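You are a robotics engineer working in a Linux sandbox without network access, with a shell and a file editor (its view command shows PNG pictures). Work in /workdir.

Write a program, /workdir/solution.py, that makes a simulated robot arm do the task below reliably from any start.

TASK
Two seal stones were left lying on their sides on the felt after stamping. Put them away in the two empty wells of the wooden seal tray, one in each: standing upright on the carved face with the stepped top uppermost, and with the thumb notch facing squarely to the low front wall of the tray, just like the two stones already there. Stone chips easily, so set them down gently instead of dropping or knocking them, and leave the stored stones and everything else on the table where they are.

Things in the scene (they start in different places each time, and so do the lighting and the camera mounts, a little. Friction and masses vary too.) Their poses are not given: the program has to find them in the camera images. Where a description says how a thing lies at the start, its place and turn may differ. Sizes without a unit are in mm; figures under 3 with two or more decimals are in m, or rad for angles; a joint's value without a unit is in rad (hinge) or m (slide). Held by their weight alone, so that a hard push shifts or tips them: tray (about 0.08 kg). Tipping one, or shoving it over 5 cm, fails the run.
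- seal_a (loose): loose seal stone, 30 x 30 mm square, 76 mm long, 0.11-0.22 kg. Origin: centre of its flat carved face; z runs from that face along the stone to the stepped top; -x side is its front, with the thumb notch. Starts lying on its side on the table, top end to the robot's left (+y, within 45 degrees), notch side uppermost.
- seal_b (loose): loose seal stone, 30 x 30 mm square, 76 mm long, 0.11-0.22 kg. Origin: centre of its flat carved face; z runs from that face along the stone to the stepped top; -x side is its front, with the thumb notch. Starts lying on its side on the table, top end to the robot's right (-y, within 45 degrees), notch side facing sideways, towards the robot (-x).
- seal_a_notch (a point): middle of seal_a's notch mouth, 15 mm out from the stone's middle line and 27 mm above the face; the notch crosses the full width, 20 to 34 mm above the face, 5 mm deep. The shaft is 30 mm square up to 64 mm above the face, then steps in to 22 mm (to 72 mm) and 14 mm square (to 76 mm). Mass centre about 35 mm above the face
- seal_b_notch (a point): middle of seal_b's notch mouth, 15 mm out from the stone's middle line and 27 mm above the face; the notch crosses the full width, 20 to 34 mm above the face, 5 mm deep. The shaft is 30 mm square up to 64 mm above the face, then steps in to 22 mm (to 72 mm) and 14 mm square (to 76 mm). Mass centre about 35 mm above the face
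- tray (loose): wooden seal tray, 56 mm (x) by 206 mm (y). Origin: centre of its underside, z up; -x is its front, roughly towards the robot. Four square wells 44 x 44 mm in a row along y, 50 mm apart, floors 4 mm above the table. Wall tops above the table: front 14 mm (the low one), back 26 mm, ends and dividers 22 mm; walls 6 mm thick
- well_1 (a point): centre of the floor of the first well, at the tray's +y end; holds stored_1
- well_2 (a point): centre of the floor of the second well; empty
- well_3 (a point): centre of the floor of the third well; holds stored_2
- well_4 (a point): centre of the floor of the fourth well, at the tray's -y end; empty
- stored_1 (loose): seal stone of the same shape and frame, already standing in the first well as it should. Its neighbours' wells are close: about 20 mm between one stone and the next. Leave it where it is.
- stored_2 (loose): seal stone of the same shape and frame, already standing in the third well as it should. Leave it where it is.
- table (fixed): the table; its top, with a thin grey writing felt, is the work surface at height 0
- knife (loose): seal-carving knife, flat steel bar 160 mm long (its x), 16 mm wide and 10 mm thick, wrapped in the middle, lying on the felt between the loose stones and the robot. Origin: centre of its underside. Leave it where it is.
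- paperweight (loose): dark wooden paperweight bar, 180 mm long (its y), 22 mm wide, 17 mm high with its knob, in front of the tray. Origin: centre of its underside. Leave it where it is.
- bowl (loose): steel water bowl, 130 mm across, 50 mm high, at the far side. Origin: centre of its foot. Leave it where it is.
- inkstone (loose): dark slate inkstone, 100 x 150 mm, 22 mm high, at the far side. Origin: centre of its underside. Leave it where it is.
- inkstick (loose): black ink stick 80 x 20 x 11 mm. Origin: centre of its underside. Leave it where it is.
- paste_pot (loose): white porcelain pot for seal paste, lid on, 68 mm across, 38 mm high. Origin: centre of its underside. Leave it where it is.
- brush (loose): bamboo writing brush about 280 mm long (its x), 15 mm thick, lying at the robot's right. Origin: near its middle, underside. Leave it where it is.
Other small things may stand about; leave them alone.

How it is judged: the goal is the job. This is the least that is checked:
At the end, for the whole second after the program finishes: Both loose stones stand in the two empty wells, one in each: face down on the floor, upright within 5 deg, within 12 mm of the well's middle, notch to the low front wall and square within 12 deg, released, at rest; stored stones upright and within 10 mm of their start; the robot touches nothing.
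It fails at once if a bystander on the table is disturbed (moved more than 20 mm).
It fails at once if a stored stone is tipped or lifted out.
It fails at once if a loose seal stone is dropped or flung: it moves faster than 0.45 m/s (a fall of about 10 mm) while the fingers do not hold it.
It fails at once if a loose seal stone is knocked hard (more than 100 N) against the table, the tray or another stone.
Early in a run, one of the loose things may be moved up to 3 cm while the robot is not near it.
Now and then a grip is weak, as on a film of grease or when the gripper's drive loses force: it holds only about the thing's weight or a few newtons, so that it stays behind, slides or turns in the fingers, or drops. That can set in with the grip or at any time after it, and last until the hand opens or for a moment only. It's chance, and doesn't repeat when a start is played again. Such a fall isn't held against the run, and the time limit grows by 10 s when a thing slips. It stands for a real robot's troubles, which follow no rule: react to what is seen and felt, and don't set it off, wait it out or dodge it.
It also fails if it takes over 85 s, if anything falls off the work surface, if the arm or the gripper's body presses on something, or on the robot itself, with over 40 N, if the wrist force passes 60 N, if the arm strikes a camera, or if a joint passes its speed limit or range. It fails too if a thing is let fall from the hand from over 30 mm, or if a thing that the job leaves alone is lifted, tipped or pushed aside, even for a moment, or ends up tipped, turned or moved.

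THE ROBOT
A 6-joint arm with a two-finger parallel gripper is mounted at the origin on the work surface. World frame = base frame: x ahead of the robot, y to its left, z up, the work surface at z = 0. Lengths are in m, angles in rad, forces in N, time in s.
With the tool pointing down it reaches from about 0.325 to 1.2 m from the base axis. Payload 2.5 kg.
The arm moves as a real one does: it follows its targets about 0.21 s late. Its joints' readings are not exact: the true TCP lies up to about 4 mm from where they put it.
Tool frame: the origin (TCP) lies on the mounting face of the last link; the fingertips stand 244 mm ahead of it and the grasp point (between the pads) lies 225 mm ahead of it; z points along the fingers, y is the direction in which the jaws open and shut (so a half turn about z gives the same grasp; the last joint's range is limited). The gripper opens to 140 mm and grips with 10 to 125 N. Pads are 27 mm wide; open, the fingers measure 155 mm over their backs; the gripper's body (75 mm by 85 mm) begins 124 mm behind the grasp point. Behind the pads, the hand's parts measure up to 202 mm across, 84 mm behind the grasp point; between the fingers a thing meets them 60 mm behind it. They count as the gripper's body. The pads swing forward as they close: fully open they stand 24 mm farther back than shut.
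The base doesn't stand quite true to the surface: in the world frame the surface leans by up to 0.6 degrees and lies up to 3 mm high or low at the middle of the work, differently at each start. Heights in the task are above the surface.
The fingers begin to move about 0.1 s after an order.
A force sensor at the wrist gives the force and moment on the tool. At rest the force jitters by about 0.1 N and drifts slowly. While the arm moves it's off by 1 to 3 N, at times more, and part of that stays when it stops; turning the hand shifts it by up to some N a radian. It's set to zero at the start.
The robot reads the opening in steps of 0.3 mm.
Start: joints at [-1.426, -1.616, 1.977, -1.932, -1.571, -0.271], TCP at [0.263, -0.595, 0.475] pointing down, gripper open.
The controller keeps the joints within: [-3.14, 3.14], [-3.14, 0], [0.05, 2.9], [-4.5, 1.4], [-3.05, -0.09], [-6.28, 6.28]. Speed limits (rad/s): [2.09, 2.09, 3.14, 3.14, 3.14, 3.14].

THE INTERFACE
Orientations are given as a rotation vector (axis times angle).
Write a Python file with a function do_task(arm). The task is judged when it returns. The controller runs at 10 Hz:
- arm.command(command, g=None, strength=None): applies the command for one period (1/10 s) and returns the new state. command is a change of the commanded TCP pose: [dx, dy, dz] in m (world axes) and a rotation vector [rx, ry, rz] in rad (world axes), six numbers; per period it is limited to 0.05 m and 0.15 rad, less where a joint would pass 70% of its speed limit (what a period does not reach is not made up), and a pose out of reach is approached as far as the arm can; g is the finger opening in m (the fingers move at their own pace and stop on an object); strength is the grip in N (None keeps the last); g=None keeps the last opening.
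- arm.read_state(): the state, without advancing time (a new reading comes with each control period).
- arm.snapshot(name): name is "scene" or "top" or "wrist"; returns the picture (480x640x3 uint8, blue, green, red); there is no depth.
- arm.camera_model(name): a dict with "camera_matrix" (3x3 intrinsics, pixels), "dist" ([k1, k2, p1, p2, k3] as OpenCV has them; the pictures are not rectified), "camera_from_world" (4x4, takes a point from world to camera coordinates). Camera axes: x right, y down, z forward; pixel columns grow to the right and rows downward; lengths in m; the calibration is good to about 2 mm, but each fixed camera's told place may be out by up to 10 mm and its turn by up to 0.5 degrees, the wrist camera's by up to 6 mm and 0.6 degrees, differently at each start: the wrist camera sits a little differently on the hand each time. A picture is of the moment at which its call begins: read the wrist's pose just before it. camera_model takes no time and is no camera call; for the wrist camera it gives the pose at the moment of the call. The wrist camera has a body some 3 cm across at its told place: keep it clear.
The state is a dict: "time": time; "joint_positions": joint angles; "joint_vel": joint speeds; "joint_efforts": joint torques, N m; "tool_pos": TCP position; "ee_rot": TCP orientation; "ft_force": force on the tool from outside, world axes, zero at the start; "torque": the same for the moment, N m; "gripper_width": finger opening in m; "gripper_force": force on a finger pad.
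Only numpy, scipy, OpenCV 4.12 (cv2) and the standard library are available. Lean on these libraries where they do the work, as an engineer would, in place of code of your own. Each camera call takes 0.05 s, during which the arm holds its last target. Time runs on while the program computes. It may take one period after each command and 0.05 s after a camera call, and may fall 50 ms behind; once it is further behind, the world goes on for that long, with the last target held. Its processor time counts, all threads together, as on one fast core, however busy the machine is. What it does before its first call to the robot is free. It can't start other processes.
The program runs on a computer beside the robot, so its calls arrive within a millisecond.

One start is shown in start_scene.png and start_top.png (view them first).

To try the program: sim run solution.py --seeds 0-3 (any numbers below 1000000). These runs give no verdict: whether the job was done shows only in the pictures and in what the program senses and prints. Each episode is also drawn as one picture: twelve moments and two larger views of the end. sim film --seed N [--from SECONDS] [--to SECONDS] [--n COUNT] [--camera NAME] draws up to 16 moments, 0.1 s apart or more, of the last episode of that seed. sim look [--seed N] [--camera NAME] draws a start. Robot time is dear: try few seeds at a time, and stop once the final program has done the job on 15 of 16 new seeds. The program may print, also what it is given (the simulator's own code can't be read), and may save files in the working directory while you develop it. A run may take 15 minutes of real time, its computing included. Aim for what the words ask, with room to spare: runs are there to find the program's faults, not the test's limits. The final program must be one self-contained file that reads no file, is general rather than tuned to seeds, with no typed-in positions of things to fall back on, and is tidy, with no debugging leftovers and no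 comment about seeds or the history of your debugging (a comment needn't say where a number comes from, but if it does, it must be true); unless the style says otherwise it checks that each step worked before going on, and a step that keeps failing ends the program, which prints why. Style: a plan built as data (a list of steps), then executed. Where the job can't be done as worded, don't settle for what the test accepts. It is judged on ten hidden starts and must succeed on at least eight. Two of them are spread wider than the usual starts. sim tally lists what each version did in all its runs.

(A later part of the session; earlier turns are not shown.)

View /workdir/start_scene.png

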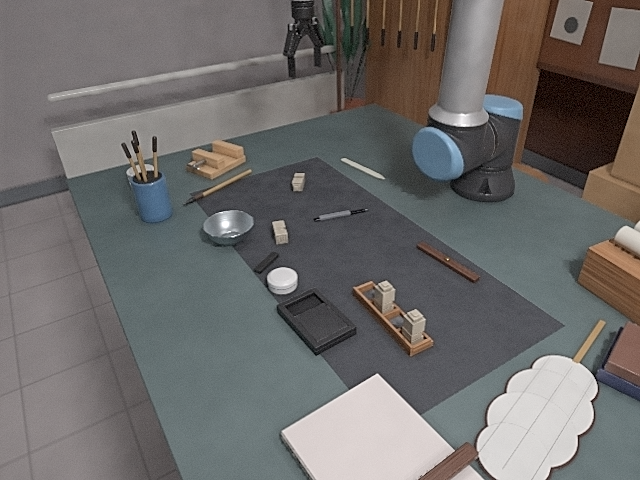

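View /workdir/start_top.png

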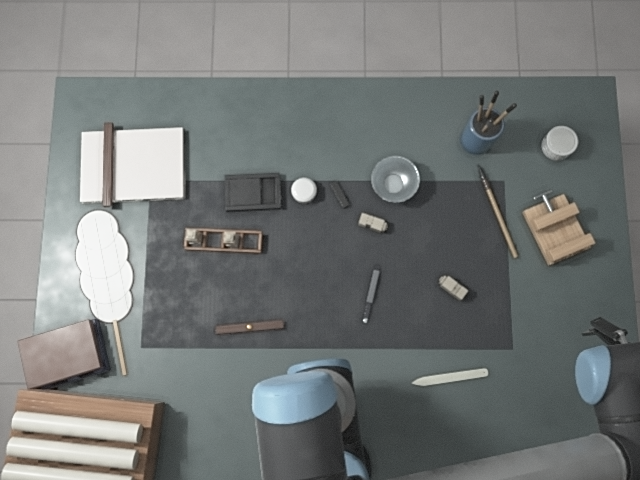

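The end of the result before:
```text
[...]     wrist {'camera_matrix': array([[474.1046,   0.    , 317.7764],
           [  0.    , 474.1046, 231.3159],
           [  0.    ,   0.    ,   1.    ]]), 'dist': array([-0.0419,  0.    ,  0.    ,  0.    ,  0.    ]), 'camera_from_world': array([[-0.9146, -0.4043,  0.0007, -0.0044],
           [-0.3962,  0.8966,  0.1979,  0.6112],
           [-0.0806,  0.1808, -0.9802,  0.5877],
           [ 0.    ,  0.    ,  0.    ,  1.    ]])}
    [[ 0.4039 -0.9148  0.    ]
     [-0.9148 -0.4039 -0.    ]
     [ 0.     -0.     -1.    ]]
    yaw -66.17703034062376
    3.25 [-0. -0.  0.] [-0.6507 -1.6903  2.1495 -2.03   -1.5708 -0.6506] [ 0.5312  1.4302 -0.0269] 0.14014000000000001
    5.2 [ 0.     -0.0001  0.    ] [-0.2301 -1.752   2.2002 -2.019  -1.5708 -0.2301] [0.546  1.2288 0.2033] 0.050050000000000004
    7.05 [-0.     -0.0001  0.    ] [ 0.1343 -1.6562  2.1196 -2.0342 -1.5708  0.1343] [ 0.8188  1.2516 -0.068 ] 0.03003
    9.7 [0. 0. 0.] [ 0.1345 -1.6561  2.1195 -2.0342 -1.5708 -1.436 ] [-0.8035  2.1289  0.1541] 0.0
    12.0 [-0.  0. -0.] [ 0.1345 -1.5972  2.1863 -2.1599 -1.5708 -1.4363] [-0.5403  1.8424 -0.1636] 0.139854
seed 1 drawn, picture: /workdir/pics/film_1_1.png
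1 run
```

```bash
cd /workdir; cat > an.py <<'E'
import pickle,numpy as np,cv2
from scipy.spatial.transform import Rotation as Rot
np.set_printoptions(precision=4,suppress=True,linewidth=160)
log,shots=pickle.load(open('d/probe.pkl','rb'))
W=[]
for n,s,m,im in shots:
    if n=='wrist':
        T=np.eye(4);T[:3,:3]=Rot.from_rotvec(s['ee_rot']).as_matrix();T[:3,3]=s['tool_pos']
        if len(W)<2:print(np.linalg.inv(m['camera_from_world']@T))
        W.append(im)
cv2.imwrite('m.png',np.vstack([np.hstack(W[0:2]),np.hstack(W[2:4]),np.hstack(W[4:6])]))
for p,R,s in log[::1]:
    print(round(s['time'],2),p,(s['tool_pos']-p)*1000,s['ft_force'],s['torque'],round(s['gripper_width'],4),round(s['gripper_force'],2))
E
python3 an.py
```

View /workdir/m.png

View /workdir/pics/film_1_1.png

```text
[[ 0.0004 -0.9802 -0.1979  0.0654]
 [ 1.      0.0002  0.0007  0.0038]
 [-0.0007 -0.1979  0.9802  0.02  ]
 [ 0.      0.      0.      1.    ]]
[[ 0.0004 -0.9802 -0.1979  0.0654]
 [ 1.      0.0002  0.0007  0.0038]
 [-0.0007 -0.1979  0.9802  0.02  ]
 [ 0.      0.      0.      1.    ]]
0.25 [ 0.2639 -0.5928  0.4748] [-1.2443 -1.7393  0.2541] [ 0.0069 -0.0666 -0.2295] [-0.0155  0.0107  0.0025] 0.1401 0.0
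0.35 [ 0.2678 -0.5875  0.4741] [-4.5291 -6.2266  0.8764] [-0.3424 -0.1518  0.3803] [-0.0684  0.045   0.0025] 0.1401 0.0
0.45 [ 0.274  -0.5789  0.4729] [ -8.6482 -11.923    1.6408] [-0.781  -0.2097  0.2229] [-0.0695  0.0559  0.0103] 0.1401 0.0
0.55 [ 0.2823 -0.5676  0.4713] [-12.8701 -17.7782   2.4995] [0.0853 0.7142 0.7366] [-0.0743  0.0622 -0.0004] 0.1401 0.0
0.65 [ 0.2924 -0.5536  0.4694] [-16.8647 -23.3625   3.2752] [-0.1507 -0.1251 -1.0424] [-0.0682  0.0446 -0.0068] 0.1401 0.0
0.75 [ 0.3043 -0.5374  0.4671] [-20.4529 -28.4975   4.0088] [ 0.1472  0.4075 -2.005 ] [-0.0486  0.0317 -0.0094] 0.1401 0.0
0.85 [ 0.3175 -0.5191  0.4646] [-23.6363 -33.0261   4.6137] [-0.9237 -0.8241 -0.4623] [-0.0576  0.042   0.0013] 0.1401 0.0
0.95 [ 0.332  -0.4993  0.4618] [-26.3521 -37.0029   5.2195] [ 0.1342  0.0864 -0.0212] [-0.0531  0.0378 -0.0047] 0.1401 0.0
1.05 [ 0.3475 -0.478   0.4588] [-28.6312 -40.3669   5.7155] [-1.4152 -0.3722  1.5065] [-0.037   0.0251 -0.001 ] 0.1401 0.0
1.15 [ 0.3637 -0.4557  0.4557] [-30.4965 -43.1509   6.083 ] [-1.6681 -0.8971 -1.8949] [-0.0258  0.0212  0.0083] 0.1401 0.0
1.25 [ 0.3805 -0.4327  0.4525] [-31.8789 -45.2688   6.3832] [0.1937 0.4079 0.1711] [-0.0345  0.016  -0.0029] 0.1401 0.0
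1.35 [ 0.3977 -0.4091  0.4492] [-32.8577 -46.8156   6.5776] [0.0141 0.3024 0.7905] [-0.0296  0.0156  0.0237] 0.1401 0.0
1.45 [ 0.4149 -0.3855  0.4459] [-33.395  -47.7015   6.6834] [ 2.3326  1.7343 -0.7654] [-0.0112  0.0049  0.0115] 0.1401 0.0
1.55 [ 0.432  -0.362   0.4426] [-33.5508 -48.0286   6.7273] [0.0815 1.5907 0.2162] [-0.0098  0.0016  0.0126] 0.1401 0.0
1.65 [ 0.4488 -0.3389  0.4394] [-33.2886 -47.7072   6.6383] [-0.7533  2.9522 -0.6277] [0.0073 0.0007 0.0157] 0.1401 0.0
1.75 [ 0.4651 -0.3166  0.4363] [-32.5921 -46.7532   6.4881] [-0.2297  1.4545 -0.943 ] [ 0.014  -0.0004  0.0145] 0.1401 0.0
1.85 [ 0.4805 -0.2954  0.4333] [-31.4896 -45.1958   6.2633] [1.3759 1.703  3.3301] [ 0.017  -0.0088  0.0139] 0.1401 0.0
1.95 [ 0.495  -0.2755  0.4305] [-29.9661 -42.9919   5.9326] [ 2.3895  2.1719 -0.8992] [ 0.0327 -0.0137  0.0132] 0.1401 0.0
2.05 [ 0.5083 -0.2573  0.428 ] [-28.0153 -40.1357   5.5335] [0.2884 1.47   0.3432] [ 0.0239 -0.0088  0.0076] 0.1401 0.0
2.15 [ 0.5201 -0.241   0.4257] [-25.6357 -36.693    5.0751] [ 1.0966  3.2971 -0.6669] [ 0.0342 -0.033   0.0182] 0.1401 0.0
2.25 [ 0.5303 -0.2271  0.4238] [-22.7987 -32.575    4.5147] [ 2.6841  2.0978 -0.8905] [ 0.051  -0.0426  0.0212] 0.1401 0.0
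2.35 [ 0.5386 -0.2157  0.4222] [-19.5288 -27.8493   3.8615] [0.9066 2.1245 0.6982] [ 0.0533 -0.0379  0.0251] 0.1401 0.0
2.45 [ 0.5448 -0.2072  0.421 ] [-15.8151 -22.4881   3.1326] [0.645  0.4158 0.2811] [ 0.0668 -0.0372  0.0315] 0.1401 0.0
2.55 [ 0.5487 -0.2018  0.4203] [-11.6427 -16.5136   2.2939] [ 0.7425  2.1441 -0.8221] [ 0.0758 -0.0424  0.0181] 0.1401 0.0
2.65 [ 0.55 -0.2   0.42] [-6.9937 -9.8987  1.368 ] [1.1846 2.0739 0.7481] [ 0.0787 -0.0539  0.0231] 0.1401 0.0
2.75 [ 0.55 -0.2   0.42] [-3.2352 -4.5891  0.6321] [0.6936 1.4773 0.6938] [ 0.0651 -0.042   0.0268] 0.1401 0.0
2.85 [ 0.55 -0.2   0.42] [-1.3602 -1.9071  0.2404] [ 0.8605  1.4729 -0.0044] [ 0.0372 -0.0287  0.0115] 0.1401 0.0
2.95 [ 0.55 -0.2   0.42] [-0.5319 -0.744   0.0909] [-0.0253  1.2618 -0.0241] [ 0.0132 -0.0138  0.0228] 0.1401 0.0
3.05 [ 0.55 -0.2   0.42] [-0.2069 -0.2797  0.0489] [ 0.3556  1.0941 -0.0761] [0.0052 0.0183 0.0215] 0.1401 0.0
3.15 [ 0.55 -0.2   0.42] [-0.0967 -0.0957  0.0127] [0.4337 1.3715 0.1354] [-0.0013  0.0114  0.0189] 0.1401 0.0
3.25 [ 0.55 -0.2   0.42] [-0.0347 -0.0273  0.0128] [ 0.5312  1.4302 -0.0269] [-0.0133  0.0049  0.037 ] 0.1401 0.0
3.5 [ 0.55   -0.1951  0.42  ] [-0.0175 -4.7475  0.017 ] [ 0.2651  1.1093 -0.1406] [-0.0546 -0.0003  0.015 ] 0.1401 0.0
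3.6 [ 0.55   -0.1815  0.42  ] [  0.0222 -16.0182  -0.0166] [ 0.6154  0.3546 -1.2655] [-0.1425  0.0011  0.0307] 0.1175 0.0
3.7 [ 0.55   -0.1609  0.42  ] [  0.1008 -29.2771  -0.0025] [ 0.278  -0.3039 -1.3594] [-0.1773  0.0125  0.0193] 0.0927 0.0
3.8 [ 0.55   -0.1352  0.42  ] [  0.2764 -41.361    0.0253] [ 1.4848  0.0117 -0.0805] [-0.158   0.0163  0.0361] 0.0678 0.0
3.9 [ 0.55  -0.106  0.42 ] [  0.5283 -50.8952   0.0373] [-0.7458  0.5607 -0.7485] [-0.1194 -0.0035  0.0234] 0.0501 0.0
4.0 [ 0.55  -0.075  0.42 ] [  0.7972 -57.3271   0.0532] [-0.1545  1.0524 -1.1807] [-0.0795  0.0044  0.0265] 0.0501 0.0
4.1 [ 0.55  -0.044  0.42 ] [  1.0413 -60.3505   0.0555] [-0.1122  1.1664 -0.2087] [-0.058   0.0045  0.023 ] 0.0501 0.0
4.2 [ 0.55   -0.0148  0.42  ] [  1.1992 -59.9972   0.046 ] [0.1687 0.5144 0.1136] [0.0032 0.0055 0.0159] 0.0501 0.0
4.3 [0.55   0.0109 0.42  ] [  1.2339 -56.1793   0.0605] [ 2.1002  1.6546 -0.3607] [0.0405 0.0149 0.0435] 0.0501 0.0
4.4 [0.55   0.0315 0.42  ] [  1.1388 -48.8593   0.066 ] [0.1349 2.461  1.9209] [0.0812 0.004  0.0203] 0.0501 0.0
4.5 [0.55   0.0451 0.42  ] [  0.8982 -38.0339   0.0451] [0.5907 2.8984 1.0507] [ 0.1105 -0.0028  0.0215] 0.0501 0.0
4.6 [0.55 0.05 0.42] [  0.6211 -23.6928   0.0317] [1.5067 1.8143 1.1025] [ 0.1702 -0.0019  0.0102] 0.0501 0.0
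4.7 [0.55 0.05 0.42] [  0.3347 -11.076    0.0305] [ 1.2063  1.3269 -0.8039] [0.1521 0.0183 0.0215] 0.0501 0.0
4.8 [0.55 0.05 0.42] [ 0.1362 -4.6018  0.008 ] [0.6142 1.9023 0.4438] [0.0783 0.0067 0.0117] 0.0501 0.0
4.9 [0.55 0.05 0.42] [ 0.0424 -1.8061  0.0114] [0.4802 1.4153 0.2996] [ 0.0305 -0.0089  0.0098] 0.0501 0.0
5.0 [0.55 0.05 0.42] [ 0.0126 -0.7184  0.0326] [0.3102 0.8656 0.2786] [-0.0087  0.0042  0.0242] 0.0501 0.0
5.1 [0.55 0.05 0.42] [ 0.0101 -0.2827  0.0167] [ 0.5325  1.3228 -0.0357] [-0.0152 -0.0056  0.0215] 0.0501 0.0
5.2 [0.55 0.05 0.42] [ 0.0168 -0.1083  0.0159] [0.546  1.2288 0.2033] [-0.0033 -0.0125  0.0224] 0.0501 0.0
5.35 [0.55   0.0539 0.42  ] [ 0.0018 -3.7908  0.0071] [0.4971 0.6497 0.2451] [-0.0457  0.0144  0.0227] 0.0501 0.0
5.45 [0.55   0.0648 0.42  ] [  0.0226 -12.8058  -0.0006] [0.6438 0.3182 0.0023] [-0.1093  0.0088  0.0224] 0.0306 0.0
5.55 [0.55   0.0813 0.42  ] [  0.0748 -23.3972   0.0246] [1.363  0.0777 0.4894] [-0.1511  0.0041  0.0226] 0.03 0.0
5.65 [0.55   0.1019 0.42  ] [  0.2031 -33.1403   0.0305] [ 1.3637  0.5044 -1.0126] [-0.1314  0.0186  0.0348] 0.03 0.0
5.75 [0.55   0.1252 0.42  ] [  0.3553 -40.8341   0.026 ] [ 0.6636  2.5286 -0.5767] [-0.1132  0.0125  0.0211] 0.03 0.0
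5.85 [0.55 0.15 0.42] [  0.5285 -46.0345   0.0491] [ 0.3718  0.7668 -0.2779] [-0.0977  0.0155  0.0225] 0.03 0.0
5.95 [0.55   0.1748 0.42  ] [  0.7039 -48.5765   0.034 ] [-0.8293  1.164  -0.755 ] [-0.0487  0.0258  0.0118] 0.03 0.0
6.05 [0.55   0.1981 0.42  ] [  0.773  -48.3275   0.0781] [ 1.2125 -0.1523  1.3507] [-0.0002  0.01    0.0306] 0.03 0.0
6.15 [0.55   0.2188 0.42  ] [  0.8051 -45.2793   0.085 ] [ 1.1148  2.0019 -0.1854] [0.0164 0.0132 0.0114] 0.03 0.0
6.25 [0.55   0.2352 0.42  ] [  0.7304 -39.3934   0.0954] [0.5339 2.9172 1.1458] [0.0698 0.0137 0.0443] 0.03 0.0
6.35 [0.55   0.2461 0.42  ] [  0.5934 -30.6735   0.0984] [-0.3062  1.8483 -0.6898] [0.0987 0.0166 0.0188] 0.03 0.0
6.45 [0.55 0.25 0.42] [  0.368  -19.1237   0.1751] [ 1.1625  2.077  -0.631 ] [0.1032 0.0041 0.0162] 0.03 0.0
6.55 [0.55 0.25 0.42] [ 0.2236 -8.98    0.0607] [0.3877 3.0889 0.5702] [ 0.1123 -0.015   0.0381] 0.03 0.0
6.65 [0.55 0.25 0.42] [ 0.0844 -3.7412  0.0111] [0.6132 1.3646 0.0731] [0.0642 0.0175 0.0124] 0.03 0.0
6.75 [0.55 0.25 0.42] [ 0.0249 -1.4959 -0.0094] [0.6666 1.4521 0.2285] [ 0.0118 -0.0018  0.0386] 0.03 0.0
6.85 [0.55 0.25 0.42] [-0.0043 -0.5761 -0.0056] [ 0.5649  1.5858 -0.1385] [-0.0012  0.0064  0.0199] 0.03 0.0
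6.95 [0.55 0.25 0.42] [-0.0091 -0.2271 -0.0031] [0.5139 1.5062 0.0137] [-0.0046  0.0008  0.0403] 0.03 0.0
7.05 [0.55 0.25 0.42] [-0.0046 -0.0877  0.0057] [ 0.8188  1.2516 -0.068 ] [-0.0239  0.0155  0.0336] 0.03 0.0
7.2 [0.55 0.25 0.42] [-0.0068 -0.0194  0.0263] [0.5438 1.2554 0.0015] [-0.0094  0.0001  0.0179] 0.03 0.0
7.3 [0.55 0.25 0.42] [ 0.0048 -0.0071 -0.0001] [ 0.5118  0.8633 -0.199 ] [-0.0154  0.0074  0.0204] 0.0077 0.0
7.4 [0.55 0.25 0.42] [ 0.0191 -0.0183  0.0072] [0.4504 0.7717 0.1676] [-0.0148  0.0226  0.0264] 0.0 0.0
7.5 [0.55 0.25 0.42] [-0.0122  0.015   0.009 ] [0.3472 1.0617 0.7358] [-0.0114  0.0131  0.01  ] 0.0 0.0
7.6 [0.55 0.25 0.42] [ 0.0112 -0.0049 -0.0109] [ 0.4087  1.3796 -0.2034] [-0.0021  0.0028  0.0327] 0.0 0.0
7.7 [0.55 0.25 0.42] [-0.0067  0.0145 -0.0074] [0.2794 0.8593 0.359 ] [-0.0225 -0.0081  0.0184] 0.0 0.0
7.8 [0.55 0.25 0.42] [-0.0211  0.0203  0.0025] [-0.272   1.12    1.2486] [-0.037   0.0063  0.0271] 0.0 0.0
7.9 [0.55 0.25 0.42] [-0.0091 -0.002   0.0058] [0.0583 1.4596 0.3072] [-0.0137  0.0144  0.0262] 0.0 0.0
8.0 [0.55 0.25 0.42] [-0.0154 -0.0057 -0.0079] [-0.2089  2.06    0.671 ] [-0.0145  0.0002  0.0211] 0.0 0.0
8.1 [0.55 0.25 0.42] [-0.0062  0.0133  0.0103] [-0.6151  2.0201  0.5702] [-0.0095 -0.0047  0.0269] 0.0 0.0
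8.2 [0.55 0.25 0.42] [ 0.0131 -0.0075  0.0129] [ 0.2198  3.1806 -0.6898] [-0.0037  0.0055  0.0343] 0.0 0.0
8.3 [0.55 0.25 0.42] [ 0.0038 -0.0147  0.0378] [-0.8692  2.8574  0.9977] [-0.0201  0.0086  0.0271] 0.0 0.0
8.4 [0.55 0.25 0.42] [-0.0129  0.0107  0.0255] [0.5318 1.8827 0.582 ] [-0.0092  0.0134  0.0394] 0.0 0.0
8.5 [0.55 0.25 0.42] [-0.0073  0.002  -0.0245] [-0.0672  1.961  -0.3715] [-0.0026  0.0042  0.0222] 0.0 0.0
8.6 [0.55 0.25 0.42] [0.0022 0.0121 0.0002] [-0.949  3.227 -0.669] [-0.0149 -0.005   0.0391] 0.0 0.0
8.7 [0.55 0.25 0.42] [-0.012   0.0083  0.0054] [-0.3593  1.8855 -0.6772] [-0.0058  0.0244  0.0427] 0.0 0.0
8.8 [0.55 0.25 0.42] [-0.0167  0.0042  0.0001] [-0.2699  1.6737 -0.1326] [-0.0081  0.0064  0.0252] 0.0 0.0
8.9 [0.55 0.25 0.42] [-0.0081 -0.0038 -0.0137] [-1.2433  1.5273 -0.8525] [-0.0083  0.0118  0.0231] 0.0 0.0
9.0 [0.55 0.25 0.42] [-0.0103 -0.0008  0.0066] [-0.8231  1.7494 -0.5113] [-0.0173  0.0192  0.0368] 0.0 0.0
9.1 [0.55 0.25 0.42] [-0.0064 -0.0058 -0.023 ] [-0.737   1.4961 -0.1291] [-0.014   0.0095  0.0238] 0.0 0.0
9.2 [0.55 0.25 0.42] [0.0131 0.0004 0.001 ] [-0.4011  2.0747  0.55  ] [-0.0131  0.0092  0.015 ] 0.0 0.0
9.3 [0.55 0.25 0.42] [-0.0123  0.0054 -0.    ] [-0.6278  2.4257  0.0925] [-0.0107  0.0068  0.0207] 0.0 0.0
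9.4 [0.55 0.25 0.42] [-0.0061  0.001   0.0069] [-0.9476  2.2164 -0.1788] [-0.023   0.0039  0.0203] 0.0 0.0
9.5 [0.55 0.25 0.42] [ 0.0039 -0.0008 -0.0155] [-0.8127  2.1529 -0.0833] [-0.0037  0.015   0.0291] 0.0 0.0
9.6 [0.55 0.25 0.42] [-0.0061 -0.0022 -0.0085] [-0.7652  2.1764  0.144 ] [-0.0061  0.0089  0.0084] 0.0 0.0
9.7 [0.55 0.25 0.42] [0.0102 0.0005 0.0325] [-0.8035  2.1289  0.1541] [-0.0175  0.0215  0.0304] 0.0 0.0
9.9 [0.55   0.25   0.4183] [0.0085 0.0036 1.6143] [-0.8728  2.0433  0.2153] [-0.0152  0.0054  0.0237] 0.0 0.0
10.0 [0.55   0.25   0.4138] [0.0274 0.0156 5.4654] [-0.6493  2.2227  0.1925] [-0.0066  0.0143  0.0346] 0.0223 0.0
10.1 [0.55  0.25  0.407] [0.0565 0.0097 9.7631] [-0.0694  2.0439  0.4701] [-0.0264  0.0139  0.024 ] 0.0475 0.0
10.2 [0.55   0.25   0.3989] [ 0.0662  0.0141 13.4111] [-0.4348  2.3085  1.4132] [-0.027   0.0026  0.0169] 0.0724 0.0
10.3 [0.55 0.25 0.39] [ 0.0939  0.0012 15.9465] [0.5284 1.2171 0.6408] [-0.031   0.0145  0.0221] 0.0972 0.0
10.4 [0.55   0.25   0.3811] [ 0.0941  0.0171 17.1399] [-0.4262  1.9264  0.2587] [-0.0044  0.0187  0.0333] 0.1224 0.0
10.5 [0.55  0.25  0.373] [ 0.0984  0.0211 16.956 ] [ 0.0663  2.0264 -0.1273] [-0.0138  0.0125  0.0235] 0.1399 0.0
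10.6 [0.55   0.25   0.3662] [ 0.119   0.0065 15.3135] [ 0.4457  2.0872 -0.3732] [-0.0164  0.0201  0.0271] 0.1399 0.0
10.7 [0.55   0.25   0.3617] [ 0.0775  0.0278 12.2164] [-1.0133  1.7358  0.3195] [-0.0154  0.0069  0.0152] 0.1399 0.0
10.8 [0.55 0.25 0.36] [0.0393 0.0079 7.683 ] [-1.3136  2.812  -0.4289] [-0.0064  0.0097  0.0132] 0.1399 0.0
10.9 [0.55 0.25 0.36] [-0.0049 -0.0101  3.5485] [-0.5299  2.3821  0.1539] [-0.0088 -0.0007  0.009 ] 0.1399 0.0
11.0 [0.55 0.25 0.36] [-0.0092 -0.0036  1.4519] [-0.7191  1.7482 -0.098 ] [-0.0021  0.013   0.0363] 0.1399 0.0
11.1 [0.55 0.25 0.36] [-0.0164 -0.0035  0.5659] [-0.7377  2.1863  0.0275] [-0.0224  0.0089  0.0199] 0.1399 0.0
11.2 [0.55 0.25 0.36] [-0.0082  0.0106  0.2264] [-0.6231  2.1776  0.006 ] [-0.0252  0.0164  0.0158] 0.1399 0.0
11.3 [0.55 0.25 0.36] [ 0.0144 -0.0111  0.0975] [-0.7579  2.1309 -0.1568] [-0.0215  0.0112  0.0256] 0.1399 0.0
11.4 [0.55 0.25 0.36] [-0.0046 -0.0039  0.0529] [-0.5799  2.0718 -0.0465] [-0.0116  0.0214  0.0197] 0.1399 0.0
11.5 [0.55 0.25 0.36] [-0.0113  0.0036  0.0184] [-0.6602  2.0533 -0.1087] [-0.0181  0.0074  0.0121] 0.1399 0.0
11.6 [0.55 0.25 0.36] [-0.0045  0.0083  0.0185] [-0.6277  2.1243 -0.0067] [-0.0257  0.0037  0.0146] 0.1399 0.0
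11.7 [0.55 0.25 0.36] [ 0.0004  0.0109 -0.0122] [-0.6776  1.9419 -0.0378] [-0.0153  0.0115  0.0214] 0.1399 0.0
11.8 [0.55 0.25 0.36] [0.0112 0.0028 0.0109] [-0.6722  1.9522 -0.0759] [-0.0194  0.0138  0.0254] 0.1399 0.0
11.9 [0.55 0.25 0.36] [ 0.0082 -0.0108  0.0259] [-0.6724  2.1296 -0.0548] [-0.0156  0.0245  0.0162] 0.1399 0.0
12.0 [0.55 0.25 0.36] [-0.0004  0.0071 -0.0004] [-0.5403  1.8424 -0.1636] [-0.0182  0.0077  0.0116] 0.1399 0.0
```

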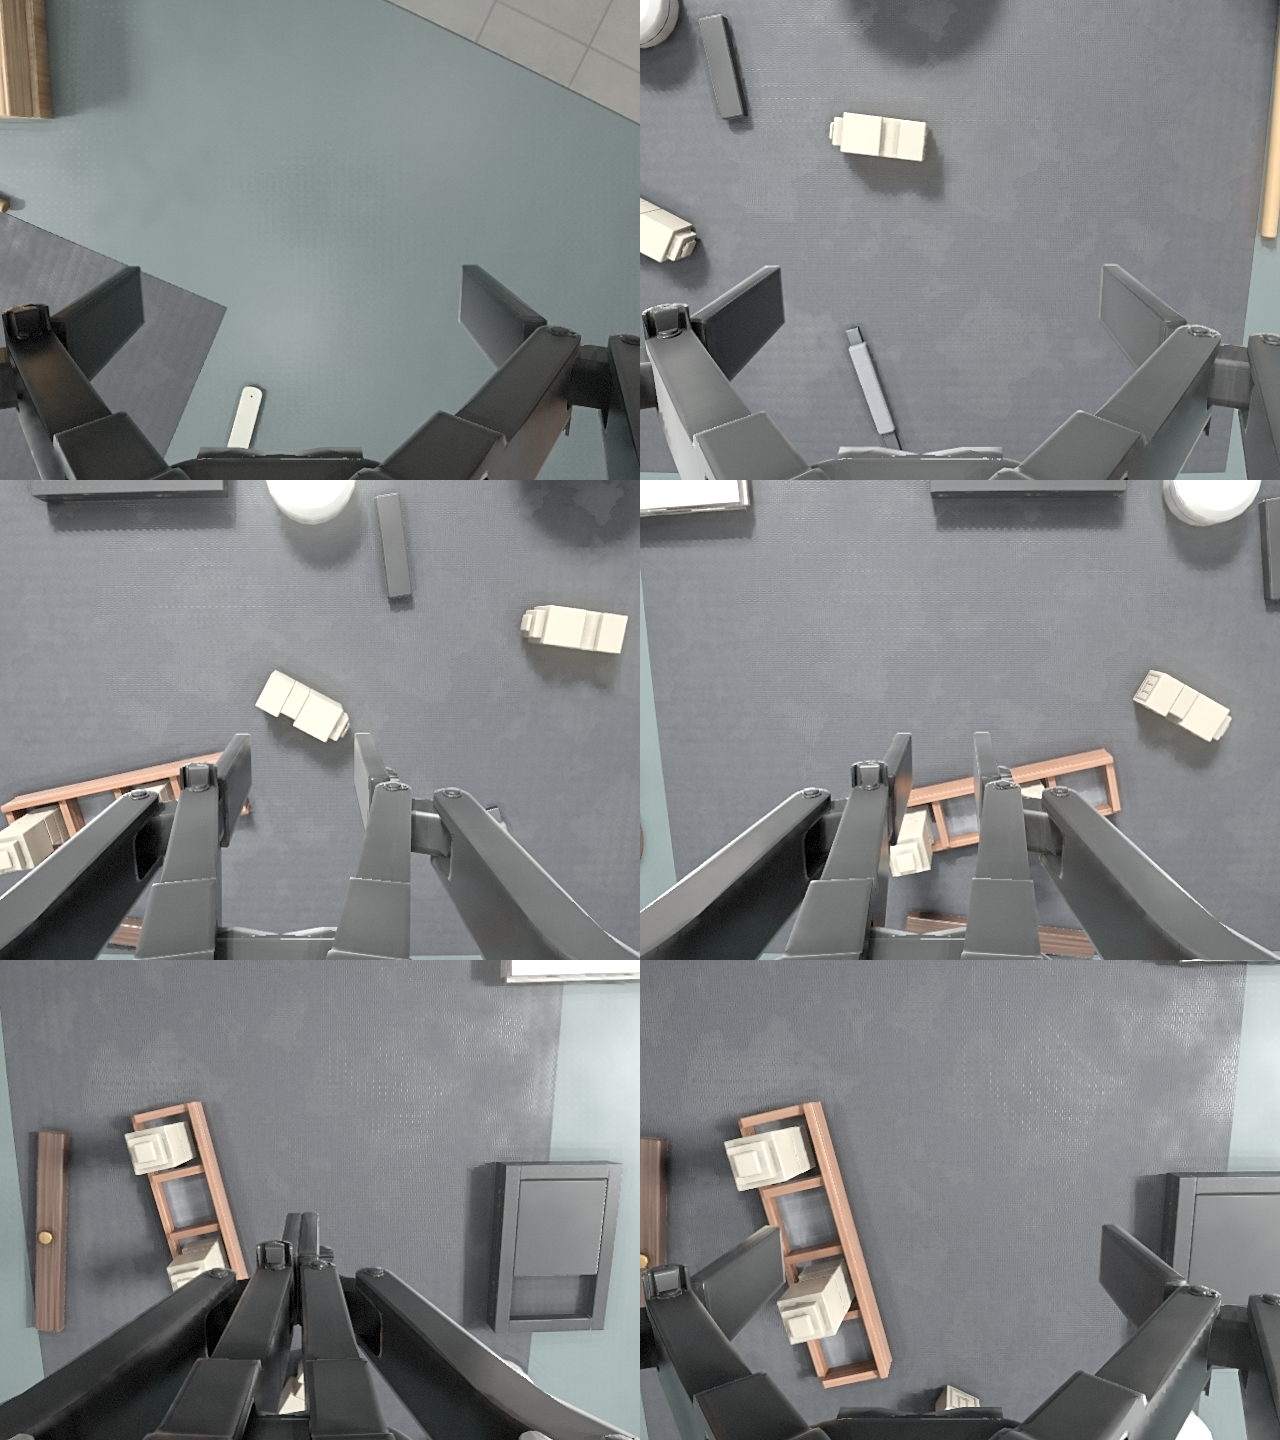

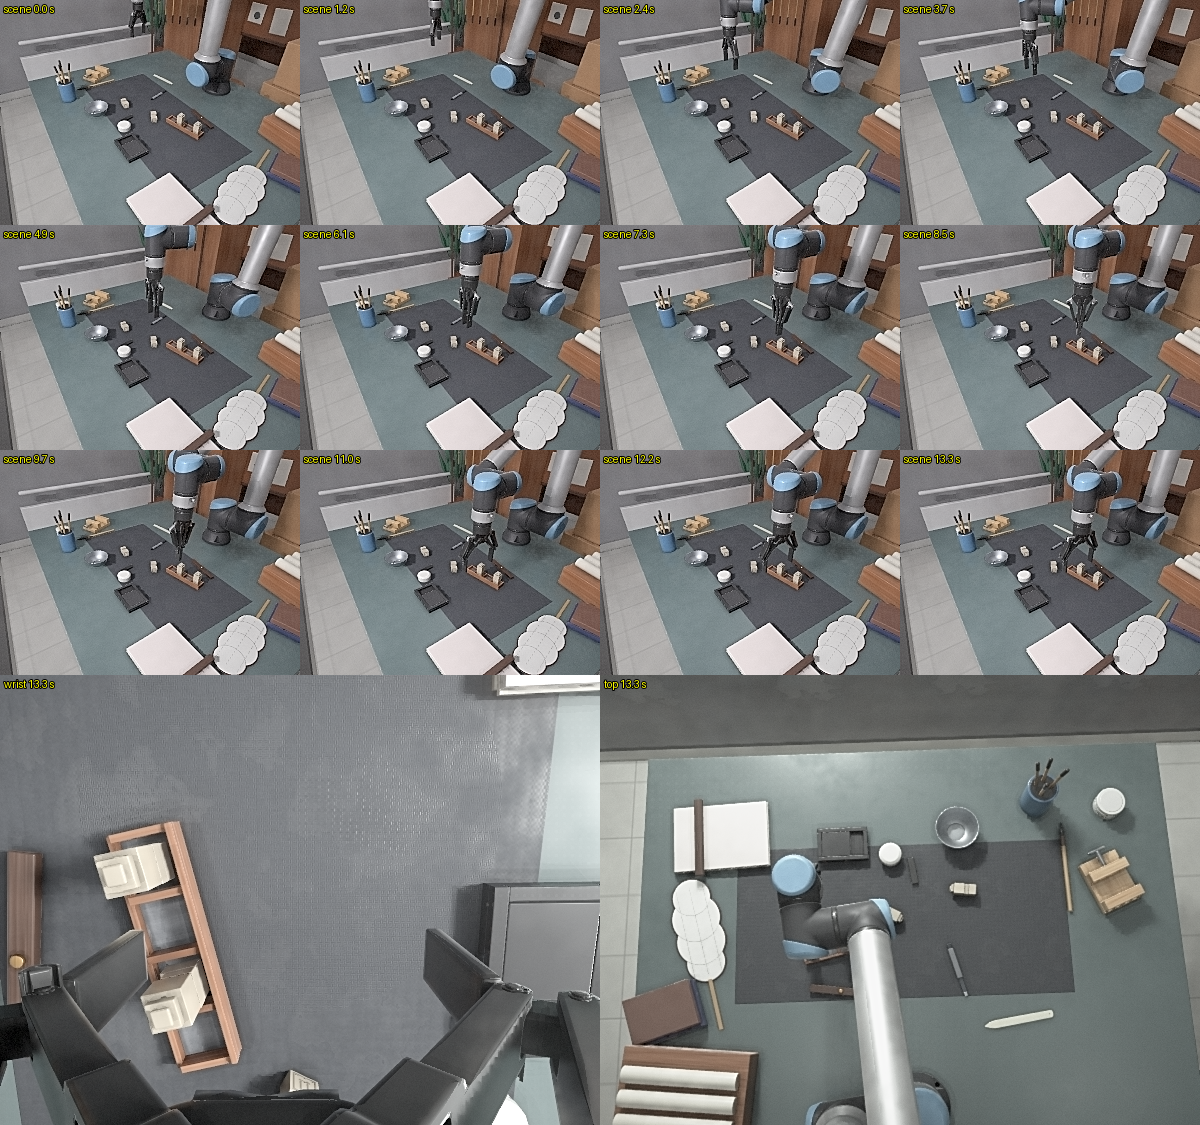

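```bash
cd /workdir; cat > an.py <<'E'
import pickle,numpy as np,cv2
from scipy.spatial.transform import Rotation as Rot
np.set_printoptions(precision=4,suppress=True,linewidth=160)
log,shots=pickle.load(open('d/probe.pkl','rb'))
d=[.1807,0,0,.17415,.11985,.11655];a=[0,-.6127,-.57155,0,0,0];al=[np.pi/2,0,0,np.pi/2,-np.pi/2,0]
def fk(q):
    T=np.diag([-1.,-1,1,1])
    for i in range(6):
        c,s,ca,sa=np.cos(q[i]),np.sin(q[i]),np.cos(al[i]),np.sin(al[i])
        T=T@np.array([[c,-s*ca,s*sa,a[i]*c],[s,c*ca,-c*sa,a[i]*s],[0,sa,ca,d[i]],[0,0,0,1]])
    return T
for p,R,s in log[::25]:
    T=fk(s['joint_positions']);print(T[:3,3]-s['tool_pos'],(Rot.from_matrix(T[:3,:3]).inv()*Rot.from_rotvec(s['ee_rot'])).as_rotvec())
W=[s[3] for s in shots if s[0]=='wrist']
def z(im,x,y,w=160,h=120): return cv2.resize(im[y:y+h,x:x+w],None,fx=4,fy=4,interpolation=cv2.INTER_CUBIC)
cv2.imwrite('m.png',np.vstack([np.hstack([z(W[1],160,80),z(W[2],230,170)]),np.hstack([z(W[5],60,130),z(W[5],100,310)]),np.hstack([z(W[0],30,250),z(W[1],430,250)])]))
for im,pts in((W[1],[(225,130),(250,135),(240,175),(300,200),(110,300)]),(W[5],[(110,200),(150,200),(200,280),(190,330),(170,360),(170,280),(160,150)]),(shots[1][3],[(380,228),(312,257),(283,274),(263,287),(400,300),(311,192),(450,375),(550,215)])):
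    print([(im[y,x].tolist(),cv2.cvtColor(im,cv2.COLOR_BGR2LAB)[y,x].tolist()) for x,y in pts])
E
python3 an.py; for s in $(seq 7 30); do sim look --seed $s --camera top >/dev/null; done; python3 -c "
import cv2,numpy as np
I=[cv2.imread(f'pics/look_{i}.png')[130:390,120:560] for i in range(8,32)]
cv2.imwrite('m2.png',np.vstack([np.hstack(I[k:k+4]) for k in range(0,24,4)]))"
```

View /workdir/m.png

View /workdir/m2.png

```text
[ 0.0002 -0.0004 -0.0008] [ 0.     -0.     -1.5708]
[ 0.0004 -0.0001 -0.0009] [-0.      0.     -1.5708]
[ 0.0004  0.0001 -0.0009] [ 0.      0.     -1.5708]
[ 0.0003  0.0002 -0.0009] [ 0.      0.     -1.5708]
[ 0.0003  0.0002 -0.0009] [-0.      0.     -1.5708]
[([238, 255, 255], [254, 125, 136]), ([228, 245, 253], [247, 128, 137]), ([104, 105, 106], [114, 128, 129]), ([128, 125, 123], [134, 128, 126]), ([56, 54, 53], [58, 128, 127])]
[([222, 239, 246], [241, 127, 137]), ([220, 238, 248], [241, 128, 138]), ([83, 100, 130], [115, 138, 142]), ([216, 233, 242], [236, 128, 137]), ([223, 239, 245], [241, 127, 136]), ([120, 117, 115], [126, 128, 126]), ([88, 108, 142], [124, 138, 144])]
[([205, 220, 224], [224, 127, 136]), ([203, 219, 223], [223, 127, 136]), ([144, 154, 172], [166, 133, 136]), ([200, 217, 221], [221, 126, 137]), ([95, 93, 90], [100, 127, 127]), ([242, 244, 243], [245, 127, 129]), ([205, 217, 214], [220, 125, 134]), ([88, 114, 133], [125, 131, 145])]
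```

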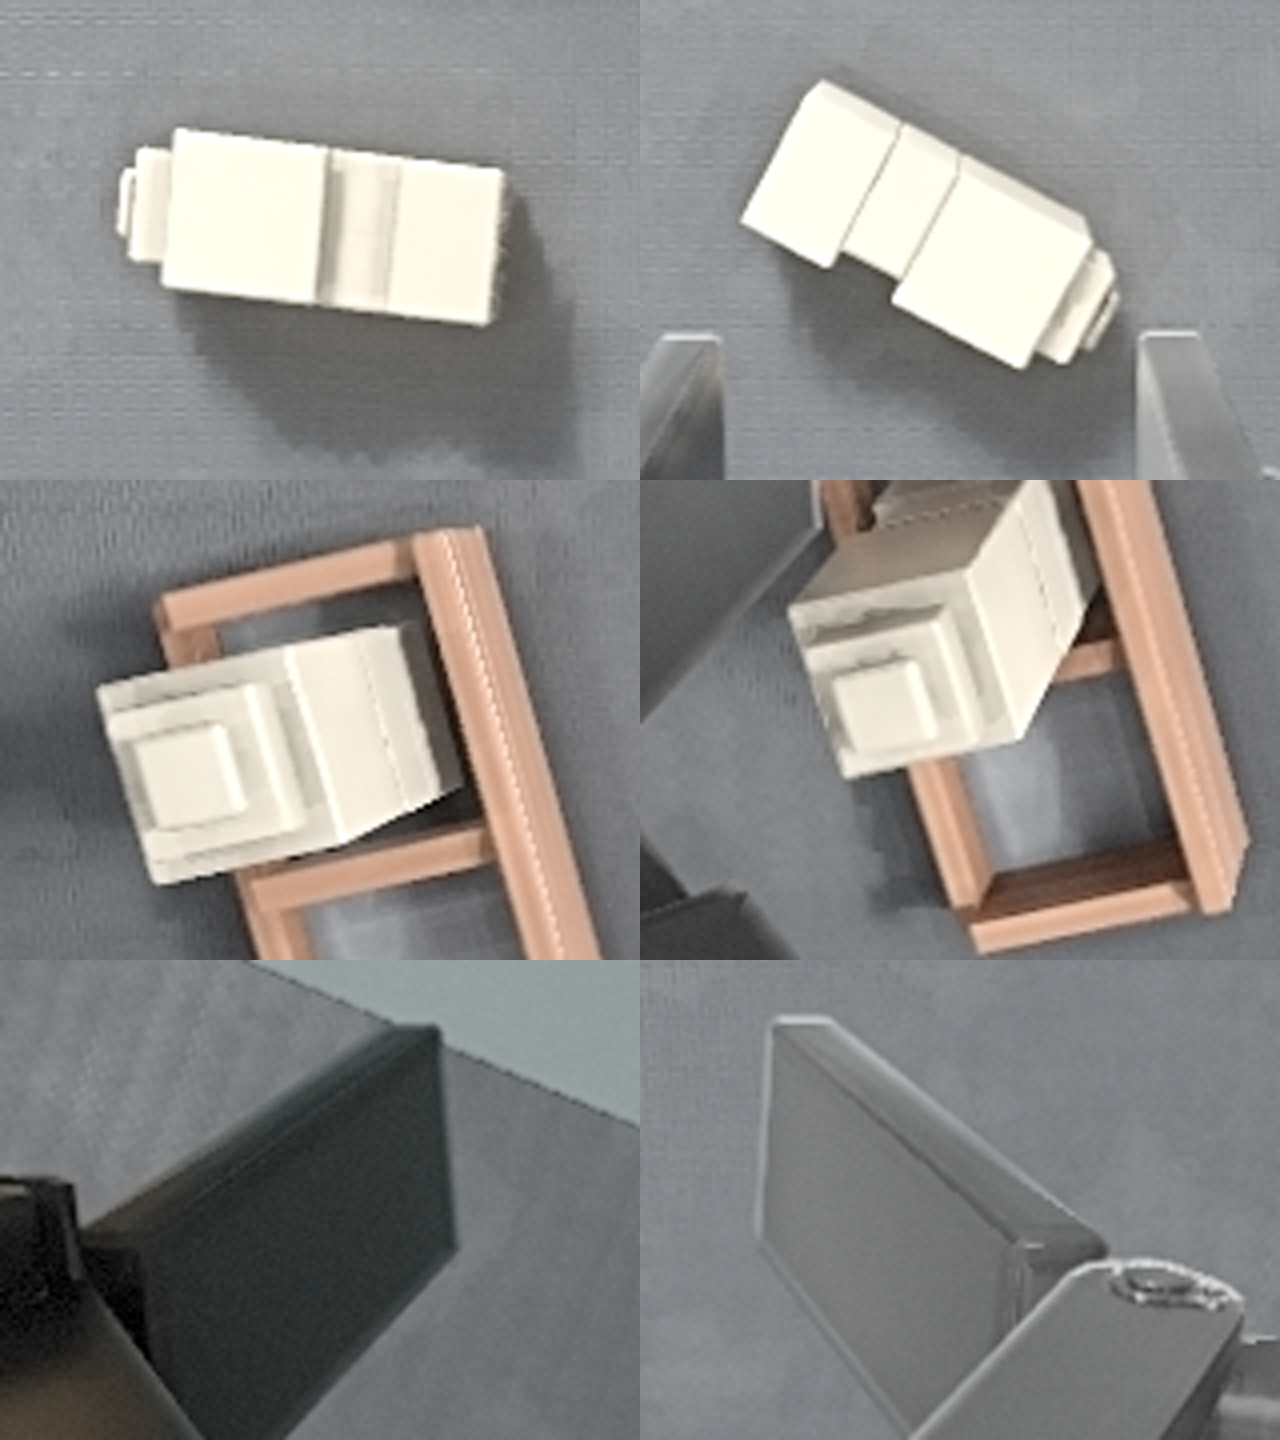

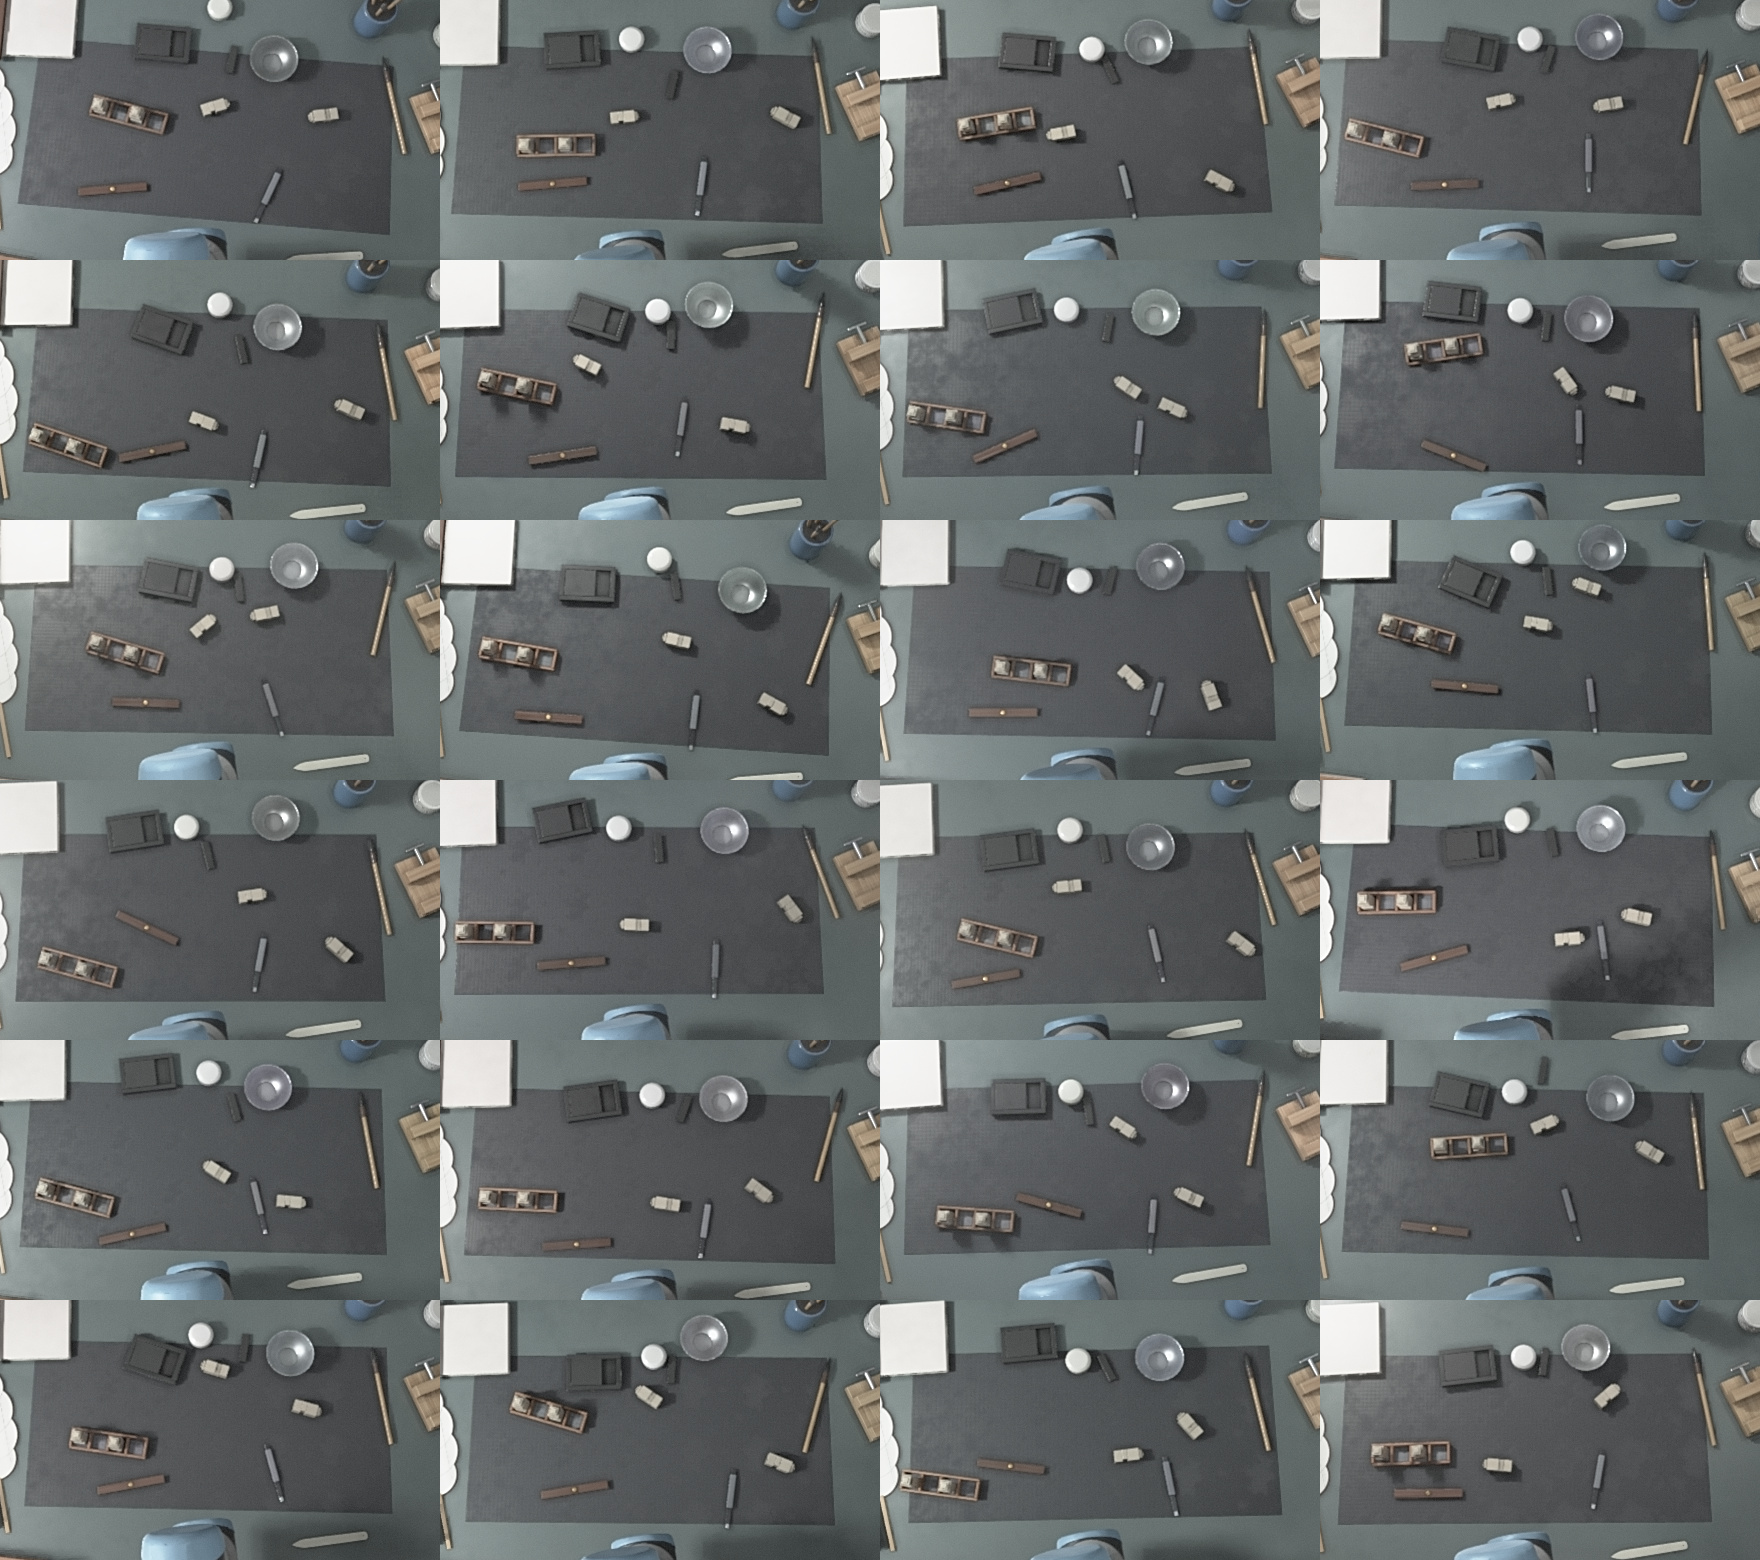

